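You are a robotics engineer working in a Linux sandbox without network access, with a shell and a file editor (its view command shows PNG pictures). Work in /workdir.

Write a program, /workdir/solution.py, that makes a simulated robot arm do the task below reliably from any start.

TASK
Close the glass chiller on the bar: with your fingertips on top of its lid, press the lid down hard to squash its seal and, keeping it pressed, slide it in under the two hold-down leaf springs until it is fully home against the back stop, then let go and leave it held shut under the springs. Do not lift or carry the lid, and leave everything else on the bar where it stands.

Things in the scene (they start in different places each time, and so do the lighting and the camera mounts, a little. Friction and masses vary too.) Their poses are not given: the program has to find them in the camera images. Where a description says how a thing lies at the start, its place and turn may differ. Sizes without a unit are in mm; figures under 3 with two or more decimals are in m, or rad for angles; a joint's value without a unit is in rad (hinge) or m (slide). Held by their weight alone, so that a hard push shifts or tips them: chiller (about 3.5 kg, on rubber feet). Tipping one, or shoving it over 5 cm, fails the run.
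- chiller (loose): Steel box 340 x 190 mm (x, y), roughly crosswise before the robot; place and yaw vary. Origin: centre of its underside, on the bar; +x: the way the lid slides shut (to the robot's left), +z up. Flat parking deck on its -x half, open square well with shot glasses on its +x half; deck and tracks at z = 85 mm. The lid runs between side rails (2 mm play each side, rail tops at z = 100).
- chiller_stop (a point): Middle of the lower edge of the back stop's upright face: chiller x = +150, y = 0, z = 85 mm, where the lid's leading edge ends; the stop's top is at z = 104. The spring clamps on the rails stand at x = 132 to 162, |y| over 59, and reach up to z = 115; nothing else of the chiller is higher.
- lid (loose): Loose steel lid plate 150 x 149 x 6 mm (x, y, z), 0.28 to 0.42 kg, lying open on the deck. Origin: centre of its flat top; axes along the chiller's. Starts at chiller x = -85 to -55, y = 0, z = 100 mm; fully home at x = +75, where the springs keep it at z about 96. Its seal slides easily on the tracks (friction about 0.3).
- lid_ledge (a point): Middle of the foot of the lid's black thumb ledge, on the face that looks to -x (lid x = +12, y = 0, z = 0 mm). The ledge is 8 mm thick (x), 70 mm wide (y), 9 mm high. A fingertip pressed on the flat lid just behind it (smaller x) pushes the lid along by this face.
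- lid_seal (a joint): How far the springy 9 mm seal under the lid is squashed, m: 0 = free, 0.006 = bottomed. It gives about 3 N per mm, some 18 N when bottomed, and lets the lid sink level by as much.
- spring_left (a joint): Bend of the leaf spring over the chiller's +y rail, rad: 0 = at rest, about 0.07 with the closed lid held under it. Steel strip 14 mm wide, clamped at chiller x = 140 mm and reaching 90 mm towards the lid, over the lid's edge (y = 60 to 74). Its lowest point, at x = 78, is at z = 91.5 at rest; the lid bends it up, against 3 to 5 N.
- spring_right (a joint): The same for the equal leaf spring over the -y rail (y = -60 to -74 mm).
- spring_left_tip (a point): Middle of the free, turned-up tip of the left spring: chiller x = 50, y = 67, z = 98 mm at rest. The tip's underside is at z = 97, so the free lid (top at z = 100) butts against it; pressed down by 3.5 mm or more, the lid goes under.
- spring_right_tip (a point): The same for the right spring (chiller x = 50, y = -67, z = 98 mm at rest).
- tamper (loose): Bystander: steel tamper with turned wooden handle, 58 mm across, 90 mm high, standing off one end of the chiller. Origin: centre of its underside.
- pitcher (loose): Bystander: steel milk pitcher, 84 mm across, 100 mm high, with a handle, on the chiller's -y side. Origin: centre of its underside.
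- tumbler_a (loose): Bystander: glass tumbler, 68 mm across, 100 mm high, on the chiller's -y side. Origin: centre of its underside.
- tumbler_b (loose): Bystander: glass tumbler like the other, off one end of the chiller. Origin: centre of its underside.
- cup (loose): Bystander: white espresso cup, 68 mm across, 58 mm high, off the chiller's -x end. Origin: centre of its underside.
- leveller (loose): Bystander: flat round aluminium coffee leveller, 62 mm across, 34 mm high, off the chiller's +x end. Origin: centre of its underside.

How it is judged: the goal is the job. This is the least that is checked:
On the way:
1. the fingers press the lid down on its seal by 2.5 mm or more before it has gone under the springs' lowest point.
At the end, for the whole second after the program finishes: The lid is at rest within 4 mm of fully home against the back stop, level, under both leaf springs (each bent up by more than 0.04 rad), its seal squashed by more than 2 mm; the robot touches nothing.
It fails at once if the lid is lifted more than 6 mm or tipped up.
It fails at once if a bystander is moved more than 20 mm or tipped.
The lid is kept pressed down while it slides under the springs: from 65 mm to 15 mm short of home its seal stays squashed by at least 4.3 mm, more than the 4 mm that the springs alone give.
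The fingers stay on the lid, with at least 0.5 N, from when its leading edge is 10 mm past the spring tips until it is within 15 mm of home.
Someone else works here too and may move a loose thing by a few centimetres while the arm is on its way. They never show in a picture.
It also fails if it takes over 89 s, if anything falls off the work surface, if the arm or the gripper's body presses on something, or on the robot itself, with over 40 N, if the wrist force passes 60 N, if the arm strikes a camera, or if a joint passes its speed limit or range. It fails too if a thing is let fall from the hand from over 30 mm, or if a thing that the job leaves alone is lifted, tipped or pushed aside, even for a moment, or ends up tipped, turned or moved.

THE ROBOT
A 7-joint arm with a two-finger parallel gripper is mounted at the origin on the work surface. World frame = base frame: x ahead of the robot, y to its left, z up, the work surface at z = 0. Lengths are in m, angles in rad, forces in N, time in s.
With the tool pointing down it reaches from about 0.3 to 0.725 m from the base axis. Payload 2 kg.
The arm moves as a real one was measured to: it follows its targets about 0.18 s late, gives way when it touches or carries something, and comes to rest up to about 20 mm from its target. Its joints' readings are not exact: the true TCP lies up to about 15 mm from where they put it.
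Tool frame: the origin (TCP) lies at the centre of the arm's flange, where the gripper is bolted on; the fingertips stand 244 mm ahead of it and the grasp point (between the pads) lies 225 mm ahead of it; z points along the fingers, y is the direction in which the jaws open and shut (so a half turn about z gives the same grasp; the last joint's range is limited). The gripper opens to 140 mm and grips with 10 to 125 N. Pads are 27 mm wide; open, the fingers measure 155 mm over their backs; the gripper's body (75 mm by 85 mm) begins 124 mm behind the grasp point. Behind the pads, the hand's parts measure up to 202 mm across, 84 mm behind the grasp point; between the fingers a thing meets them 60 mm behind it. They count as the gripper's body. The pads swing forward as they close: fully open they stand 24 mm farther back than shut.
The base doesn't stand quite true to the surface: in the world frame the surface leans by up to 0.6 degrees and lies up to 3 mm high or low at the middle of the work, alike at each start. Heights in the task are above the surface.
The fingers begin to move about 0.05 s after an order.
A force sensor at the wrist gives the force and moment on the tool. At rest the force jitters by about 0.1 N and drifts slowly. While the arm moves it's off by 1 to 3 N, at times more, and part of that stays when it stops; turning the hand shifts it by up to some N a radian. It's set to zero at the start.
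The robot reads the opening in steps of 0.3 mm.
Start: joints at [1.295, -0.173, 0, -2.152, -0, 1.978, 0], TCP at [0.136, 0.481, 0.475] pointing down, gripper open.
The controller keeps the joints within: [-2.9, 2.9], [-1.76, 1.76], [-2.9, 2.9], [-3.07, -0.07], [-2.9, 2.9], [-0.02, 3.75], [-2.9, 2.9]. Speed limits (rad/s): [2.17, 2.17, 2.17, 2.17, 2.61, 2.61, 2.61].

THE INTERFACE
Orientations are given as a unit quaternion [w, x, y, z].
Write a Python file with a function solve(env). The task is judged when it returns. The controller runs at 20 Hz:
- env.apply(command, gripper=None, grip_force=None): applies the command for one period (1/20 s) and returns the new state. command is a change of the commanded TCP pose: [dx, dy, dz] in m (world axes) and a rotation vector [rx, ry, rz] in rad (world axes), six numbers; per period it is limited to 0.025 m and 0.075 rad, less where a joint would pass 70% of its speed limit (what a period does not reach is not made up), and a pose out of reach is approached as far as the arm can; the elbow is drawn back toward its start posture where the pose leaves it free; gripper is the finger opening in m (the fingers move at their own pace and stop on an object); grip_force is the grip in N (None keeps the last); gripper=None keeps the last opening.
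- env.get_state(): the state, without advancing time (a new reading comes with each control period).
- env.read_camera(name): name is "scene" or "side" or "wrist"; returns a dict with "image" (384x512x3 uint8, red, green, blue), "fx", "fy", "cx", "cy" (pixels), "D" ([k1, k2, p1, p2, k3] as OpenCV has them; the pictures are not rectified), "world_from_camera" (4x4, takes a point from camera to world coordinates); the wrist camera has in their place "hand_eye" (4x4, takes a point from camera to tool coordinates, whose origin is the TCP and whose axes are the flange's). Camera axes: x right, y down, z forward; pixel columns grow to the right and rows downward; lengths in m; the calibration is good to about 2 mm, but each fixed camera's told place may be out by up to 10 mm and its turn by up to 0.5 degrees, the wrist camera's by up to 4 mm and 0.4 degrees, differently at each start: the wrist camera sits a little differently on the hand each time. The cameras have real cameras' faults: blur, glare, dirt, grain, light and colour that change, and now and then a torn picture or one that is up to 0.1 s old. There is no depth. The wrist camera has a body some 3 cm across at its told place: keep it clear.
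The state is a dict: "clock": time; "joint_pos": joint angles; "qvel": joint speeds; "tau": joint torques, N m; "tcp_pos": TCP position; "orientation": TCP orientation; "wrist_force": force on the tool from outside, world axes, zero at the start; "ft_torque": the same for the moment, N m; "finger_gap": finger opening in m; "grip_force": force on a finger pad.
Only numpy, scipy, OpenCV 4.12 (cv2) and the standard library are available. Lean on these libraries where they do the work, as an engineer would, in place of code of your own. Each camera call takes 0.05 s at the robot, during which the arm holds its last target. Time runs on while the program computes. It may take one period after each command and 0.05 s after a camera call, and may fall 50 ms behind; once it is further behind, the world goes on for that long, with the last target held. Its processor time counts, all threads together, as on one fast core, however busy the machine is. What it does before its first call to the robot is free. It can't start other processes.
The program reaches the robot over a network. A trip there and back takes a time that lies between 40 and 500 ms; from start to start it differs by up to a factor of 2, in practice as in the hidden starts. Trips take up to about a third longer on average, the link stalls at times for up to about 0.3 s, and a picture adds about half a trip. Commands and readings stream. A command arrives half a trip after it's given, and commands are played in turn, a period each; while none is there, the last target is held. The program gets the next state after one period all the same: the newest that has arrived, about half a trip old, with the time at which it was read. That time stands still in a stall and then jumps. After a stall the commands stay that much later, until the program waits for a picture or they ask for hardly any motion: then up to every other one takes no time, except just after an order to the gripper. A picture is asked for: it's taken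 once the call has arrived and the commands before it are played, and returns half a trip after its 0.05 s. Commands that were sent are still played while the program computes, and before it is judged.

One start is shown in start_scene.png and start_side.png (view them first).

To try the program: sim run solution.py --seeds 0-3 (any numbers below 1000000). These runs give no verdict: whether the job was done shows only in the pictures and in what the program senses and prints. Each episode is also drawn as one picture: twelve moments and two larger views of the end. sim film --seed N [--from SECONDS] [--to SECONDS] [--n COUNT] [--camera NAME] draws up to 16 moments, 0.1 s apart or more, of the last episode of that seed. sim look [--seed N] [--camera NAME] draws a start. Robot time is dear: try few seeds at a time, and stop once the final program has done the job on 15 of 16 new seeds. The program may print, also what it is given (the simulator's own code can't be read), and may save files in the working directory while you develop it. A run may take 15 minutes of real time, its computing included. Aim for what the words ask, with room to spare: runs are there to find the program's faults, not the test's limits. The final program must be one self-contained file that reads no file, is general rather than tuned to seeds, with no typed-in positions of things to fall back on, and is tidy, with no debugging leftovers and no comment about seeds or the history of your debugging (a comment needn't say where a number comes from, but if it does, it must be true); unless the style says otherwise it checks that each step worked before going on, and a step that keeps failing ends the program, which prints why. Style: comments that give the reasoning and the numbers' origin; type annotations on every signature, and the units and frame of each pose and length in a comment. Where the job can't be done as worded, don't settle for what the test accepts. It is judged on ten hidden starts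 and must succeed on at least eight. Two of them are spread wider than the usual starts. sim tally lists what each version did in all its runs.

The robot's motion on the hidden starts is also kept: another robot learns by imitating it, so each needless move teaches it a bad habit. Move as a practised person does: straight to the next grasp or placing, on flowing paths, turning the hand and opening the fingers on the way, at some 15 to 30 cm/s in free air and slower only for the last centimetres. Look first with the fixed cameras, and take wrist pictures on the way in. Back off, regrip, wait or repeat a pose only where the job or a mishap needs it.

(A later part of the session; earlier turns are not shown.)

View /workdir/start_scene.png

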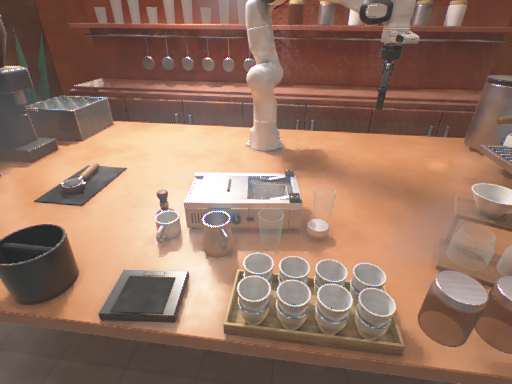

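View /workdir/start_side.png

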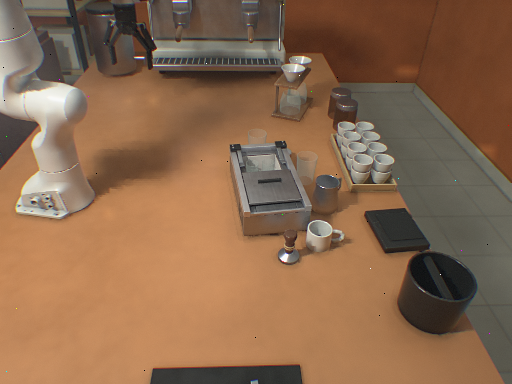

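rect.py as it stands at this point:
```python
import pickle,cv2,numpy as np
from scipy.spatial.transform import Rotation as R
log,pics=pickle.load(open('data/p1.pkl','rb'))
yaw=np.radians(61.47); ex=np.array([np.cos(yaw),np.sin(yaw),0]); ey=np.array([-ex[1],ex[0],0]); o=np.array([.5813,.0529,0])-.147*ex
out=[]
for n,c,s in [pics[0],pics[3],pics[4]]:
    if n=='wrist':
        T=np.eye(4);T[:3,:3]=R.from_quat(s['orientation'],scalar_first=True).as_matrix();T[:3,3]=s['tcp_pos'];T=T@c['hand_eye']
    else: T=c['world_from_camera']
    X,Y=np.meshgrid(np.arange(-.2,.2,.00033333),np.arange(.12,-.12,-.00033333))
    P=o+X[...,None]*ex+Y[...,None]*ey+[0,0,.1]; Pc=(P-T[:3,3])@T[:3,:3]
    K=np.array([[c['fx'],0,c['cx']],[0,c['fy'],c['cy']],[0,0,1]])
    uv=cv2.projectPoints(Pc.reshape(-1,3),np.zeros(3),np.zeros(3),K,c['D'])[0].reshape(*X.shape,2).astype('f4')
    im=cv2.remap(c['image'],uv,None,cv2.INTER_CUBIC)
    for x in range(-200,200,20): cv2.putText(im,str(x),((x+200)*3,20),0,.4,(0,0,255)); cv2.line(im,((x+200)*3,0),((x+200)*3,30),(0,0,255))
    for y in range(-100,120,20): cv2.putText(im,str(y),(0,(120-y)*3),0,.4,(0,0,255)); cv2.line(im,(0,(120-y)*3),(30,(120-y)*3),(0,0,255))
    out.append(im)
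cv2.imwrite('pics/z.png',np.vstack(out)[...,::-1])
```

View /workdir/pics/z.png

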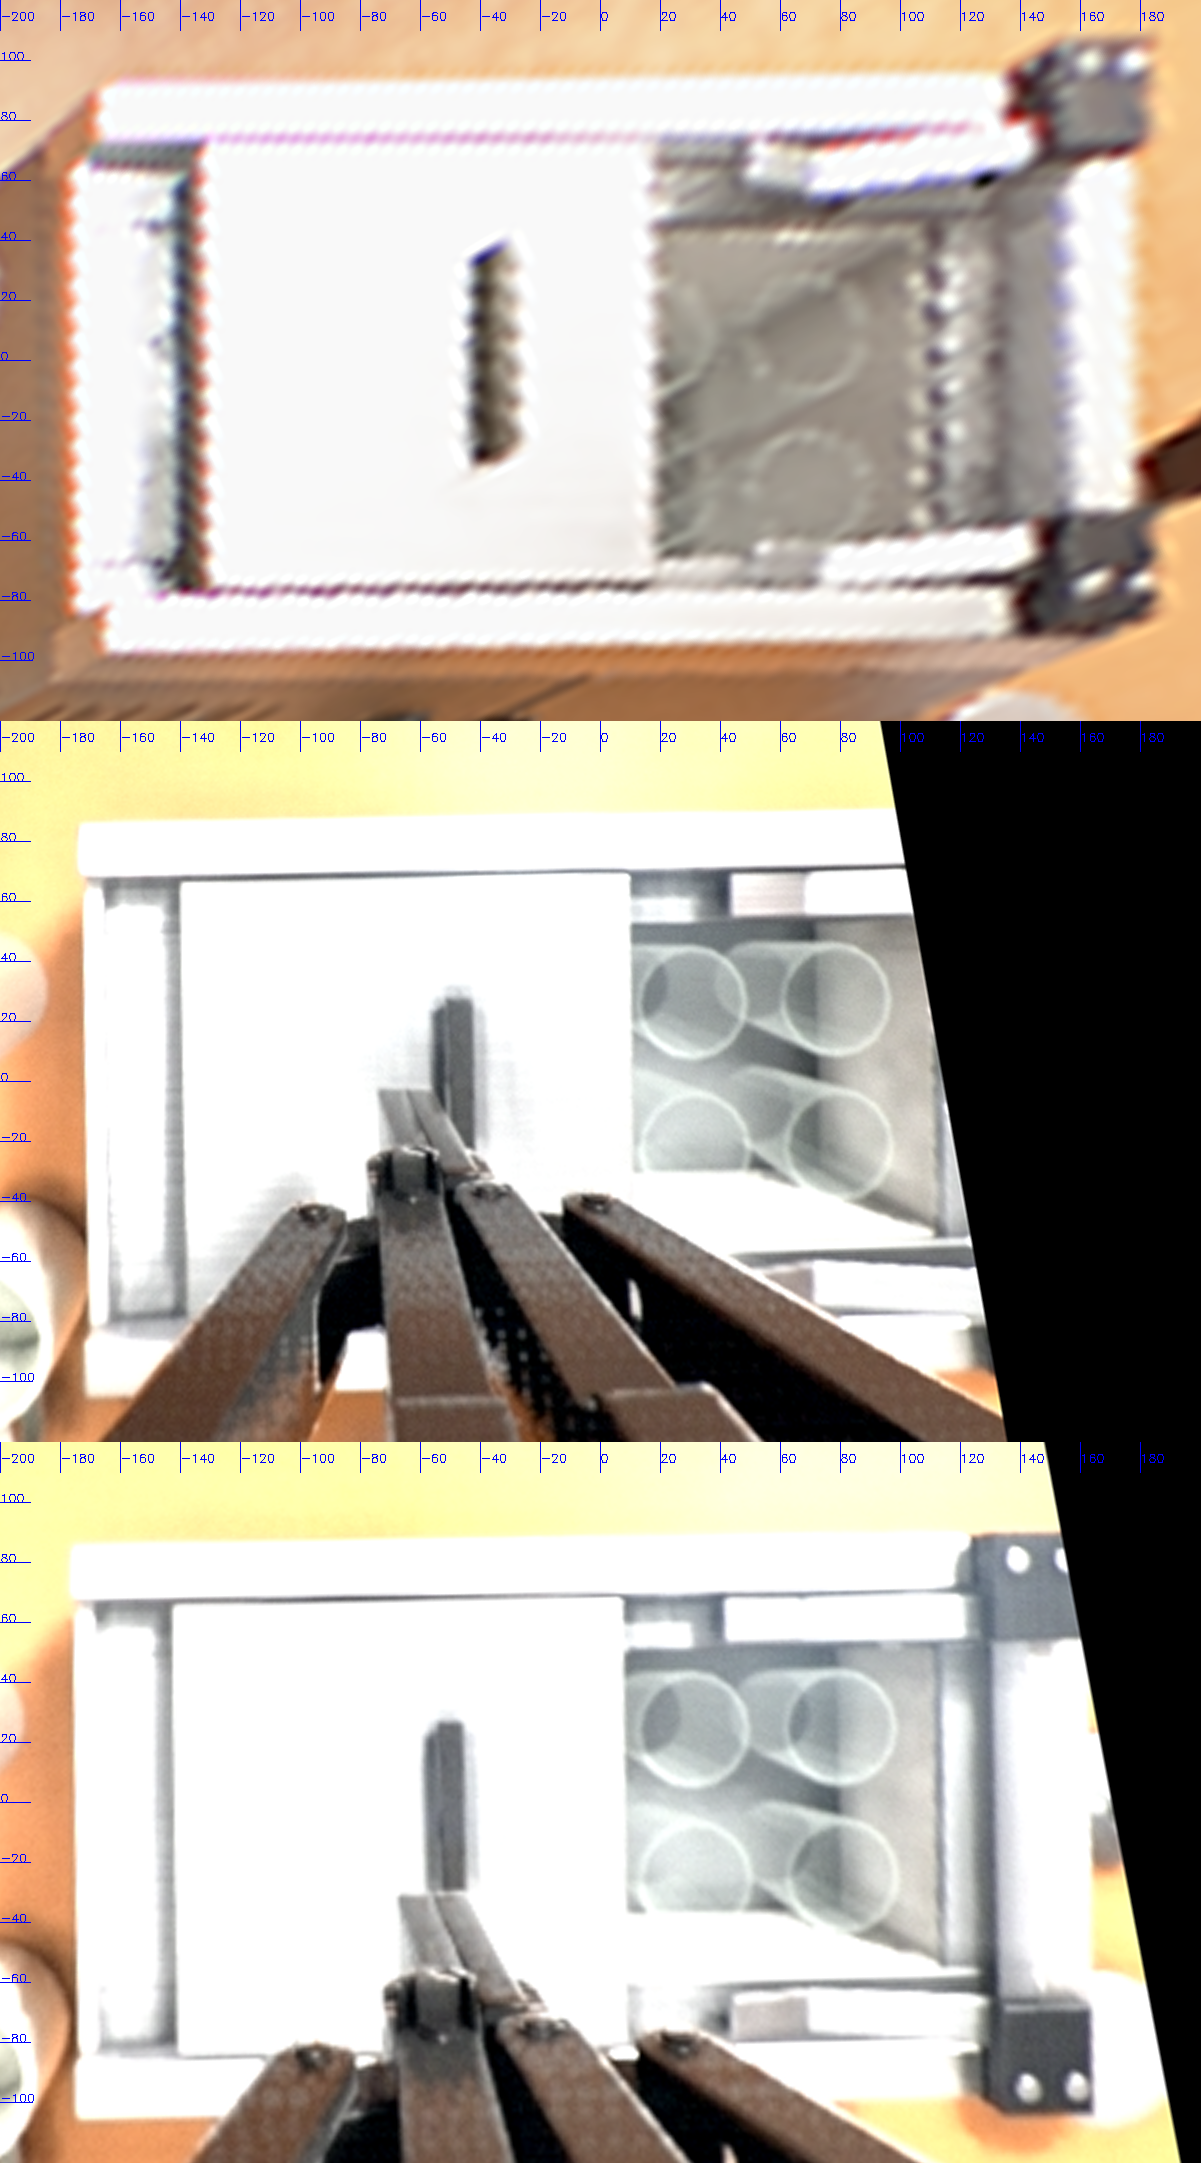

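```bash
cd /workdir; cat > vis.py <<'E'
from __future__ import annotations

from dataclasses import dataclass, replace
from typing import Any, Callable

import cv2
import numpy as np
from scipy.optimize import least_squares
from scipy.spatial.transform import Rotation

cv2.setNumThreads(1)  # all threads' time counts, so more of them gain nothing

Array = np.ndarray

# ---- Geometry from the task description (m; chiller frame unless said otherwise) ----
HALF_LENGTH, HALF_WIDTH = 0.170, 0.095
RAIL_Z, RAIL_INNER_Y = 0.100, 0.0765  # the free lid's top is level with the rails
STOP_X, STOP_Z = 0.150, 0.104
CLAMP_X, CLAMP_INNER_Y = (0.132, 0.162), 0.059
CLAMP_Z = 0.112  # the black block's top; its screw heads reach the stated 0.115
SPRING_TIP_X = 0.050
LID_HALF = 0.075
LID_HOME_X = 0.075
LID_HELD_SINK = 0.004  # how far the springs alone press the lid down
LEDGE_X, LEDGE_HEIGHT = (0.012, 0.020), 0.009  # lid frame
TIP_Z = 0.244  # fingertips, tool frame
TIP_HALF = 0.0075  # half the shut fingers' thickness: (155 - 140) / 2 mm

# ---- Vision ----
PIECE = 0.030  # m; outlines are matched in straight pieces of this length
# Outline of the shut hand as the wrist camera sees it, with some 5 mm to spare: (y, z) in
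# the tool frame, m, on the plane of the fingers' near side (x = -0.0135).
HAND_OUTLINE = np.array([[0.0, 0.0]])


@dataclass(frozen=True)
class Chiller:
    """Where the chiller and its lid are."""

    x: float  # origin in the world frame, m
    y: float
    z: float
    yaw: float  # heading of the chiller's +x about world z, rad
    lid_x: float  # lid origin along the chiller's x, m
    lid_sink: float = 0.0  # lid top below the rail tops, m

    @property
    def axes(self) -> Array:
        """The chiller's x, y and z as rows, in the world frame."""
        c, s = np.cos(self.yaw), np.sin(self.yaw)
        return np.array([[c, s, 0.0], [-s, c, 0.0], [0.0, 0.0, 1.0]])

    def to_world(self, points: Array) -> Array:
        """Chiller frame to world frame, m."""
        return np.asarray(points) @ self.axes + (self.x, self.y, self.z)

    def from_world(self, points: Array) -> Array:
        """World frame to chiller frame, m."""
        return (np.asarray(points) - (self.x, self.y, self.z)) @ self.axes.T


@dataclass(frozen=True)
class Outline:
    """Straight pieces of the edges that show from above, one per row."""

    centre: Array  # chiller frame with the lid at x = 0 and unpressed, m
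    axis: Array  # 0 or 1: the chiller axis that crosses the edge
    brighter: Array  # +1 or -1: the side known to be brighter along that axis; 0 if unknown
    on_lid: Array

    def placed(self, chiller: Chiller) -> Array:
        """The centres with the lid where it is (chiller frame, m)."""
        return self.centre + np.outer(self.on_lid, (chiller.lid_x, 0.0, -chiller.lid_sink))


def outline_seen_from(eye: Array, lid_x: float) -> Outline:
    """The edges for a camera at `eye` (chiller frame, m), the lid being near `lid_x` (m)."""
    rows = []

    def edge(axis: int, at: float, span: tuple[float, float], z: float,
             brighter: int = 0, on_lid: bool = False) -> None:
        count = max(1, int(abs(span[1] - span[0]) / PIECE + 0.01))
        for along in np.linspace(*span, 2 * count + 1)[1::2]:
            rows.append((*((at, along) if axis == 0 else (along, at)), z, axis, brighter, on_lid))

    def black_side(axis: int, at: float, span: tuple[float, float], outward: int,
                   top: float, on_lid: bool = False) -> None:
        # A black block's dark patch ends at the foot of a side that faces the camera,
        # and at the top of a side that faces away.
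        faces_eye = (eye[axis] - at - (lid_x if on_lid else 0.0)) * outward > 0
        edge(axis, at, span, RAIL_Z if faces_eye else top, outward, on_lid)

    for side in (1, -1):
        edge(1, side * HALF_WIDTH, (-HALF_LENGTH, CLAMP_X[0]), RAIL_Z)
        edge(1, side * RAIL_INNER_Y, (-HALF_LENGTH, CLAMP_X[0]), RAIL_Z, side)
        edge(0, side * LID_HALF, (-0.06, 0.06), RAIL_Z, on_lid=True)
        across = (side * CLAMP_INNER_Y, side * HALF_WIDTH)
        black_side(0, CLAMP_X[0], across, -1, CLAMP_Z)
        black_side(0, CLAMP_X[1], across, 1, CLAMP_Z)
        black_side(1, across[0], CLAMP_X, -side, CLAMP_Z)
        black_side(1, across[1], CLAMP_X, side, CLAMP_Z)
        black_side(0, LEDGE_X[side > 0], (-0.035, 0.035), side, RAIL_Z + LEDGE_HEIGHT, True)
    edge(0, -HALF_LENGTH, (-0.075, 0.075), 0.090)
    edge(0, HALF_LENGTH, (-0.045, 0.045), STOP_Z)
    edge(0, STOP_X, (-0.045, 0.045), STOP_Z)
    table = np.array(rows, dtype=float)
    return Outline(table[:, :3], table[:, 3].astype(int), table[:, 4].astype(int), table[:, 5] > 0)
E
python3 - <<'E'
import pickle,cv2,numpy as np
log,pics=pickle.load(open('/workdir/data/p1.pkl','rb'))
c=pics[3][1]; H=c['hand_eye']
K=np.array([[c['fx'],0,c['cx']],[0,c['fy'],c['cy']],[0,0,1]])
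for name,(u,v) in dict(tipL=(505,378),tipR=(542,378),kn=(495,425),knR=(575,430),oL=(440,460),oR=(675,455),bl=(195,690),br=(921,600),m=(290,620)).items():
    n=cv2.undistortPoints(np.array([[[u/1.8-.22,v/1.8-.22]]]),K,c['D']).ravel(); d=H[:3,:3]@[*n,1]
    print(name,(H[:3,3]+d*(-.0135-H[0,3])/d[0]).round(4),(H[:3,3]+d*(.244-H[2,3])/d[2]).round(4))
E
```

```text
tipL [-0.0135  0.0079  0.2294] [-0.0095  0.0068  0.244 ]
tipR [-0.0135 -0.005   0.2294] [-0.0095 -0.007   0.244 ]
kn [-0.0135  0.0139  0.1806] [0.0089 0.0104 0.244 ]
knR [-0.0135 -0.0071  0.1766] [ 0.0109 -0.0201  0.244 ]
oL [-0.0135  0.028   0.1562] [0.0231 0.0313 0.244 ]
oR [-0.0135 -0.028   0.1591] [ 0.0211 -0.059   0.244 ]
bl [-0.0135  0.0554  0.0843] [0.1272 0.1358 0.244 ]
br [-0.0135 -0.0459  0.1021] [ 0.0845 -0.1648  0.244 ]
m [-0.0135  0.0474  0.0977] [0.0933 0.0934 0.244 ]
```

```bash
cd /workdir; python3 - <<'E'
s=open('vis.py').read()
s=s.replace("HAND_OUTLINE = np.array([[0.0, 0.0]])","""HAND_OUTLINE = np.array([
    (0.013, 0.250), (-0.011, 0.250), (-0.014, 0.187), (-0.034, 0.168), (-0.054, 0.100),
    (-0.060, 0.060), (0.068, 0.060), (0.056, 0.100), (0.034, 0.166), (0.020, 0.187)])""")
s+='''

class View:
    """One picture, undistorted, with the camera's pose in the world frame."""

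    def __init__(self, shot: dict[str, Any], world_from_camera: Array) -> None:
        self.k = np.array([[shot["fx"], 0, shot["cx"]], [0, shot["fy"], shot["cy"]], [0, 0, 1.0]])
        self.eye = world_from_camera[:3, 3]  # world frame, m
        self.projection = self.k @ np.linalg.inv(world_from_camera)[:3]
        image = shot["image"]
        if np.any(shot["D"]):
            image = cv2.undistort(image, self.k, np.asarray(shot["D"], dtype=float))
        # In the logarithm an edge is as strong in dim light as in bright; the offset keeps
        # the grain of the darkest pixels down.
        self.image = np.log(cv2.GaussianBlur(image.astype(np.float32), (0, 0), 0.6) + 25.0)
        self.clear = np.zeros(image.shape[:2], np.float32)  # 1 where the scene shows
        self.clear[4:-4, 4:-4] = 1.0
        if "hand_eye" in shot:
            hand = np.c_[np.full(len(HAND_OUTLINE), -0.0135), HAND_OUTLINE, np.ones(len(HAND_OUTLINE))]
            pixels = hand @ (self.k @ np.linalg.inv(shot["hand_eye"])[:3]).T
            cv2.fillPoly(self.clear, [np.int32(pixels[:, :2] / pixels[:, 2:])], 0.0)

    def pixels(self, points: Array) -> Array:
        """Pixel coordinates of world points (m)."""
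        image_points = points @ self.projection[:, :3].T + self.projection[:, 3]
        return (image_points[..., :2] / image_points[..., 2:]).astype(np.float32)

    def from_above(self, corner: Array, steps: Array, size: tuple[int, int]) -> tuple[Array, Array]:
        """The picture and its mask on a level grid with the given first point and two steps (world, m)."""
        homography = self.projection @ np.vstack([np.c_[steps.T, corner], (0, 0, 1)])
        flags = cv2.INTER_LINEAR | cv2.WARP_INVERSE_MAP
        return (cv2.warpPerspective(self.image, homography, size, flags=flags),
                cv2.warpPerspective(self.clear, homography, size, flags=flags))


def edge_strength(step: Array, brighter: Any) -> Array:
    """0 to 1 for colour steps (last axis: channels); down to -1 where the wrong side is brighter."""
    size = np.where(brighter == 0, np.abs(step).max(axis=-1), brighter * step.mean(axis=-1))
    return size / (np.abs(size) + 0.15)  # saturates, so that no single glint decides


def search(view: View, around: Chiller, reach: float, turn: float, lid_range: tuple[float, float],
           cell: float) -> tuple[Chiller, float]:
    """The best match, and its score, within `reach` (m) and `turn` (rad) of `around`.

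    For each trial yaw the picture is laid flat on a grid (`cell`, m) along the chiller's axes.
    Every edge then runs along a row or a column, and all shifts are scored at once.
    """
    outline = outline_seen_from(around.from_world(view.eye), around.lid_x)
    centres = outline.centre - np.outer(outline.on_lid, (0, 0, around.lid_sink))
    shifts = int(reach / cell)
    first, last = (int(round(x / cell)) for x in lid_range)
    half = shifts + np.int32(np.array([HALF_LENGTH + 0.02, HALF_WIDTH + 0.01]) / cell)
    span = 2 * shifts + 1
    run = int(PIECE / cell) | 1
    best, best_score = around, -np.inf
    yaw_step = cell / 0.1  # the nearest trial is within a cell at 0.2 m from the centre
    for yaw in around.yaw + yaw_step * np.arange(-int(turn / yaw_step), int(turn / yaw_step) + 1):
        trial = replace(around, yaw=yaw)
        flat, maps = {}, {}
        body = np.zeros((span, span), np.float32)
        lid = np.zeros((span, span + last - first), np.float32)
        for centre, axis, brighter, on_lid in zip(centres, outline.axis, outline.brighter, outline.on_lid):
            z = round(centre[2], 2)  # heights rounded to 1 cm share their maps
            if z not in flat:
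                flat[z] = view.from_above(trial.to_world((*(-half * cell), z)), trial.axes[:2] * cell,
                                          tuple(2 * half + 1))
            if (z, axis, brighter) not in maps:
                image, clear = flat[z]
                step = cv2.blur(cv2.Sobel(image, -1, 1 - axis, axis, ksize=1), (run, 1) if axis else (1, run))
                whole = cv2.erode(clear, np.ones((3, run) if axis else (run, 3)))
                maps[z, axis, brighter] = edge_strength(step, brighter) * (whole > 0.99)
            column, row = np.int32(np.round(centre[:2] / cell)) + half - shifts
            total = lid if on_lid else body
            column += first * on_lid
            total += maps[z, axis, brighter][row:row + span, column:column + total.shape[1]]
        slides = np.lib.stride_tricks.sliding_window_view(lid, last - first + 1, axis=1)
        score = body + LID_WEIGHT * slides.max(axis=2)
        row, column = np.unravel_index(score.argmax(), score.shape)
        if score[row, column] > best_score:
            x, y, _ = trial.to_world(((column - shifts) * cell, (row - shifts) * cell, 0.0))
            best = replace(trial, x=x, y=y, lid_x=(first + slides[row, column].argmax()) * cell)
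            best_score = float(score[row, column])
    return best, best_score

LID_WEIGHT = 2.0


def refine(view: View, start: Chiller, blur: float, z_spread: float) -> tuple[Chiller, float, float]:
    """Fit the outline to the nearest edges in the picture.

    `blur` is about a pixel's size on the chiller and `z_spread` the doubt in its height (m).
    Also returns the shares of the body's and of the lid's visible pieces that found an edge.
    """
    chiller = start
    for width in (5 * blur, 3 * blur, 2 * blur):
        outline = outline_seen_from(chiller.from_world(view.eye), chiller.lid_x)
        centres = outline.placed(chiller)
        normals, tangents = np.eye(3)[outline.axis], np.eye(3)[1 - outline.axis]
        offsets = np.arange(-width - blur, width + 1.1 * blur, blur / 2)
        strips = (centres[:, None, None] + offsets[:, None, None] * normals[:, None, None]
                  + np.linspace(-0.4, 0.4, 9)[:, None] * PIECE * tangents[:, None, None])
        pixels = view.pixels(chiller.to_world(strips)).reshape(len(centres), -1, 2)
        visible = cv2.remap(view.clear, pixels, None, cv2.INTER_NEAREST).min(axis=1) > 0
        profile = cv2.remap(view.image, pixels, None, cv2.INTER_LINEAR).reshape(strips.shape).mean(axis=2)
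        strength = edge_strength(profile[:, 4:] - profile[:, :-4], outline.brighter[:, None])
        offsets = offsets[2:-2]
        peak = (strength * (1 - 0.3 * (offsets / width) ** 2)).argmax(axis=1)  # nearer wins a tie
        strength = strength[np.arange(len(peak)), peak]
        found = visible & (strength > 0.2) & (peak > 0) & (peak < len(offsets) - 1)
        if found.sum() < 10:
            return start, 0.0, 0.0
        rays = chiller.to_world(centres + offsets[peak, None] * normals) - view.eye

        def misses(values: Array) -> Array:
            """How far each found edge lies from the model's, in units of `blur`."""
            trial = Chiller(*values, start.lid_sink)
            model = outline.placed(trial)
            hits = view.eye + rays * ((model[:, 2] + trial.z - view.eye[2]) / rays[:, 2])[:, None]
            return ((trial.from_world(hits) - model) * normals).sum(axis=1) / blur

        fit = least_squares(
            lambda values: np.r_[(misses(values) * strength)[found], (values[2] - start.z) / z_spread,
                                 (values[4] - start.lid_x) / 0.05],
            (chiller.x, chiller.y, chiller.z, chiller.yaw, chiller.lid_x),
            loss="soft_l1", f_scale=0.5, x_scale=(1, 1, 1, 8, 1), max_nfev=8)
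        chiller = Chiller(*fit.x, start.lid_sink)
    agree = found & (np.abs(misses(fit.x)) < 1.5)
    body, lid = (agree[part].sum() / max(visible[part].sum(), 4) for part in (~outline.on_lid, outline.on_lid))
    return chiller, body, lid
'''
open('vis.py','w').write(s)
E
cat > dev.py <<'E'
import cv2,numpy as np
def draw(M,view,ch,img,scale=2,crop=None):
    o=M.outline_seen_from(ch.from_world(view.eye),ch.lid_x); c=o.placed(ch); t=np.eye(3)[1-o.axis]*.012
    a=view.pixels(ch.to_world(c-t)); b=view.pixels(ch.to_world(c+t))
    im=np.clip(np.exp(view.image)-25,0,255).astype('u1')[...,::-1]*view.clear[...,None].clip(.5,1); im=cv2.resize(im.astype('u1'),None,fx=scale,fy=scale,interpolation=cv2.INTER_CUBIC)
    for p,q,l in zip(a,b,o.on_lid): cv2.line(im,tuple(np.int32(((p+.5)*scale-.5)*16)),tuple(np.int32(((q+.5)*scale-.5)*16)),(255,0,0) if l else (0,200,0),1,cv2.LINE_AA,4)
    if crop:
        m=view.pixels(ch.to_world([0,0,.1]))*scale; im=cv2.getRectSubPix(im,crop,(float(m[0]),float(m[1])))
    return im
def sheet(ims,n,f):
    ims=ims+[ims[0]*0]*(-len(ims)%n); cv2.imwrite(f,np.vstack([np.hstack(ims[i:i+n]) for i in range(0,len(ims),n)]))
E
cat > t1.py <<'E'
import pickle,glob,time,cv2,numpy as np,vis as M,dev
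d=pickle.load(open(glob.glob('data/p0*')[0],'rb'))
ims=[]
for s in range(2,18):
  for n in ('side','scene'):
    c=dict(d[n]); c['image']=cv2.imread(f'looks/{n}_{s}.png')[...,::-1].copy()
    t=time.process_time(); v=M.View(c,c['world_from_camera'])
    ch,sc=M.search(v,M.Chiller(.52,0,0,np.pi/2,-.07),.24,.75,(-.1,-.04),.005); t1=time.process_time()
    c2,b,l=M.refine(v,ch,.003,.001); t2=time.process_time()
    print(s,n,np.round([c2.x,c2.y,c2.z,np.degrees(c2.yaw),c2.lid_x,sc,b,l,t1-t,t2-t1],3).tolist())
    ims.append(dev.draw(M,v,c2,None,2,(320,260)))
dev.sheet(ims,6,'pics/z.png')
E
OMP_NUM_THREADS=1 python3 t1.py
```

View /workdir/pics/z.png

```text
2 side [0.513, -0.055, 0.0, 68.376, -0.065, 51.497, 0.864, 1.0, 1.463, 0.046]
2 scene [0.498, -0.041, -0.0, 68.937, -0.064, 38.423, 0.831, 1.0, 1.473, 0.026]
3 side [0.579, -0.139, -0.0, 95.163, -0.085, 57.002, 1.0, 1.0, 1.284, 0.034]
3 scene [0.541, -0.116, 0.0, 96.014, -0.086, 39.538, 0.898, 1.0, 1.507, 0.034]
4 side [0.592, -0.073, -0.0, 64.193, -0.068, 49.53, 0.949, 1.0, 1.395, 0.032]
4 scene [0.581, -0.084, -0.0, 67.885, -0.059, 36.812, 0.661, 0.833, 1.555, 0.054]
5 side [0.531, 0.12, -0.0, 79.315, -0.084, 43.093, 0.78, 1.0, 1.71, 0.045]
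5 scene [0.528, 0.176, -0.0, 77.267, -0.086, 43.46, 0.932, 1.0, 1.54, 0.03]
6 side [0.582, 0.043, -0.0, 81.148, -0.061, 48.145, 0.864, 1.0, 1.366, 0.028]
6 scene [0.56, 0.057, 0.0, 84.297, -0.056, 43.777, 0.881, 1.0, 1.379, 0.031]
7 side [0.509, 0.089, -0.0, 76.366, -0.083, 49.859, 0.949, 1.0, 1.463, 0.046]
7 scene [0.462, 0.106, 0.0, 78.959, -0.081, 36.177, 0.915, 0.833, 1.568, 0.044]
8 side [0.515, 0.099, -0.001, 105.503, -0.062, 49.735, 0.932, 0.917, 1.351, 0.027]
8 scene [0.701, 0.192, 0.0, 107.243, -0.097, 28.658, 0.627, 0.75, 1.291, 0.044]
9 side [0.592, -0.013, -0.0, 104.471, -0.065, 54.289, 0.983, 1.0, 1.21, 0.03]
9 scene [0.607, 0.001, -0.0, 107.445, -0.062, 37.51, 0.729, 1.0, 1.317, 0.026]
10 side [0.485, -0.19, -0.001, 68.788, -0.07, 51.107, 1.0, 1.0, 1.222, 0.058]
10 scene [0.446, -0.183, 0.0, 70.086, -0.075, 34.954, 0.78, 1.0, 1.639, 0.042]
11 side [0.492, -0.055, -0.001, 62.335, -0.081, 45.97, 0.932, 1.0, 1.319, 0.029]
11 scene [0.462, -0.041, 0.0, 62.835, -0.079, 43.99, 0.814, 1.0, 1.827, 0.052]
12 side [0.448, 0.124, -0.0, 74.725, -0.08, 46.312, 0.949, 1.0, 1.655, 0.037]
12 scene [0.48, 0.174, -0.0, 70.647, -0.071, 37.534, 0.898, 1.0, 1.907, 0.058]
13 side [0.469, 0.122, -0.001, 76.974, -0.085, 52.5, 0.932, 1.0, 1.664, 0.052]
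13 scene [0.486, 0.152, -0.0, 76.64, -0.074, 32.841, 0.661, 1.0, 1.967, 0.038]
14 side [0.537, -0.011, -0.0, 111.575, -0.056, 43.662, 1.0, 0.917, 1.899, 0.052]
14 scene [0.508, 0.021, 0.0, 109.814, -0.064, 37.663, 0.898, 1.0, 1.247, 0.031]
15 side [0.478, 0.005, -0.0, 65.08, -0.069, 36.214, 0.898, 0.833, 1.178, 0.043]
15 scene [0.488, 0.027, -0.0, 64.425, -0.066, 41.113, 0.932, 0.917, 1.295, 0.036]
16 side [0.612, -0.121, 0.0, 80.342, -0.074, 47.473, 1.0, 0.833, 1.72, 0.035]
16 scene [0.604, -0.112, -0.0, 87.287, -0.079, 34.947, 0.78, 0.917, 1.489, 0.045]
17 side [0.61, -0.09, 0.0, 83.042, -0.078, 52.636, 1.0, 1.0, 1.426, 0.029]
17 scene [0.612, -0.102, -0.0, 85.111, -0.077, 46.049, 0.983, 1.0, 1.798, 0.038]
```

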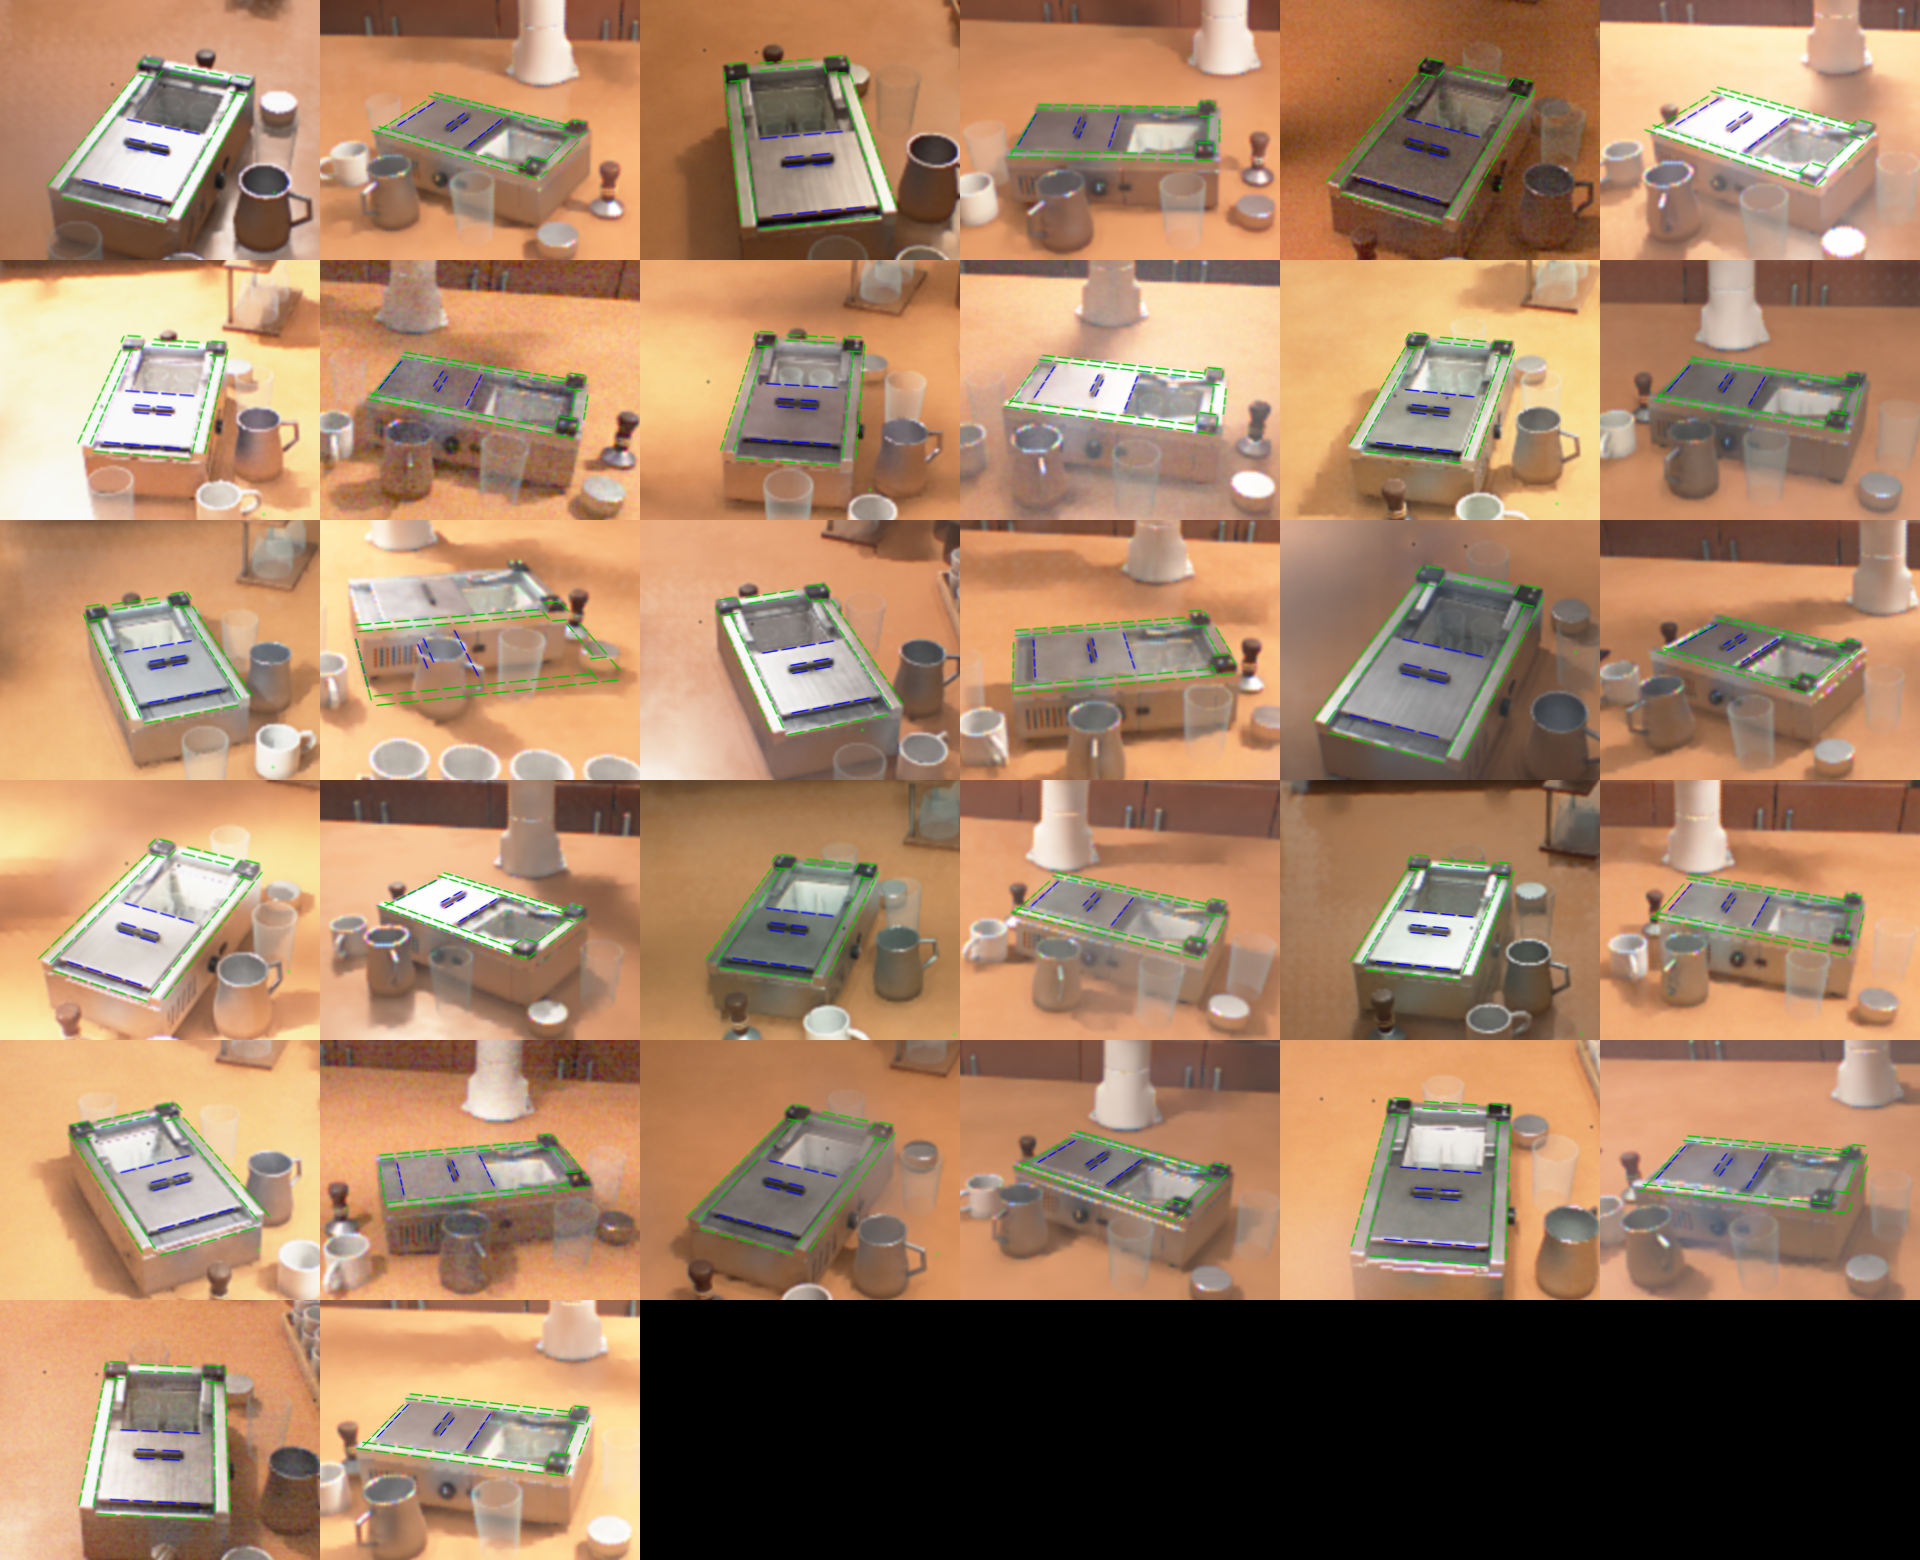

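```bash
cd /workdir; python3 - <<'E'
s=open('vis.py').read()
s=s.replace('''    size = np.where(brighter == 0, np.abs(step).max(axis=-1), brighter * step.mean(axis=-1))
''','''    red, green, blue = cv2.split(step)
    size = np.where(brighter == 0, cv2.max(cv2.max(abs(red), abs(green)), abs(blue)),
                    (red + green + blue) * np.float32(brighter / 3))
''').replace("trial.axes[:2] * cell,\n","trial.axes[:2] * cell,\n")
open('vis.py','w').write(s)
E
cat > t2.py <<'E'
import pickle,glob,time,cv2,numpy as np,vis as M,dev
from scipy.spatial.transform import Rotation as R
log,pics=pickle.load(open('data/p1.pkl','rb'))
ims=[]
c=pics[0][1]; t=time.process_time(); v=M.View(c,c['world_from_camera'])
ch0,sc=M.search(v,M.Chiller(.52,0,0,np.pi/2,-.07),.24,.75,(-.1,-.04),.005); ch0,b,l=M.refine(v,ch0,.003,.001); print(ch0,time.process_time()-t)
for n,c,s in pics[1:]:
    T=np.eye(4);T[:3,:3]=R.from_quat(s['orientation'],scalar_first=True).as_matrix();T[:3,3]=s['tcp_pos'];T=T@c['hand_eye']
    t=time.process_time(); v=M.View(c,T)
    ch,sc=M.search(v,ch0,.06,.2,(-.1,-.02),.004); t1=time.process_time()
    c2,b,l=M.refine(v,ch,.0012,.015); t2=time.process_time()
    print(n,np.round([c2.x,c2.y,c2.z,np.degrees(c2.yaw),c2.lid_x,sc,b,l,t1-t,t2-t1],4).tolist())
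    ims.append(dev.draw(M,v,c2,None,2))
dev.sheet(ims,2,'pics/z.png')
E
OMP_NUM_THREADS=1 python3 t2.py
```

View /workdir/pics/z.png

```text
Chiller(x=np.float64(0.5132829413124089), y=np.float64(-0.07359583113624743), z=np.float64(2.575952073676921e-05), yaw=np.float64(1.0881388036897732), lid_x=np.float64(-0.06064760709728023), lid_sink=0.0) 0.735294923
wrist [0.5143, -0.0824, 0.0011, 62.2123, -0.06, 23.8394, 0.9286, 1.0, 0.179, 0.0413]
wrist [0.5143, -0.0795, 0.0013, 62.3368, -0.0934, 20.3726, 0.9583, 0.6667, 0.1973, 0.0418]
wrist [0.5138, -0.083, 0.0007, 62.3686, -0.0594, 20.6851, 1.0, 1.0, 0.2128, 0.0392]
wrist [0.5129, -0.0862, -0.0, 62.2965, -0.059, 31.3141, 0.9143, 0.8889, 0.1988, 0.0641]
```

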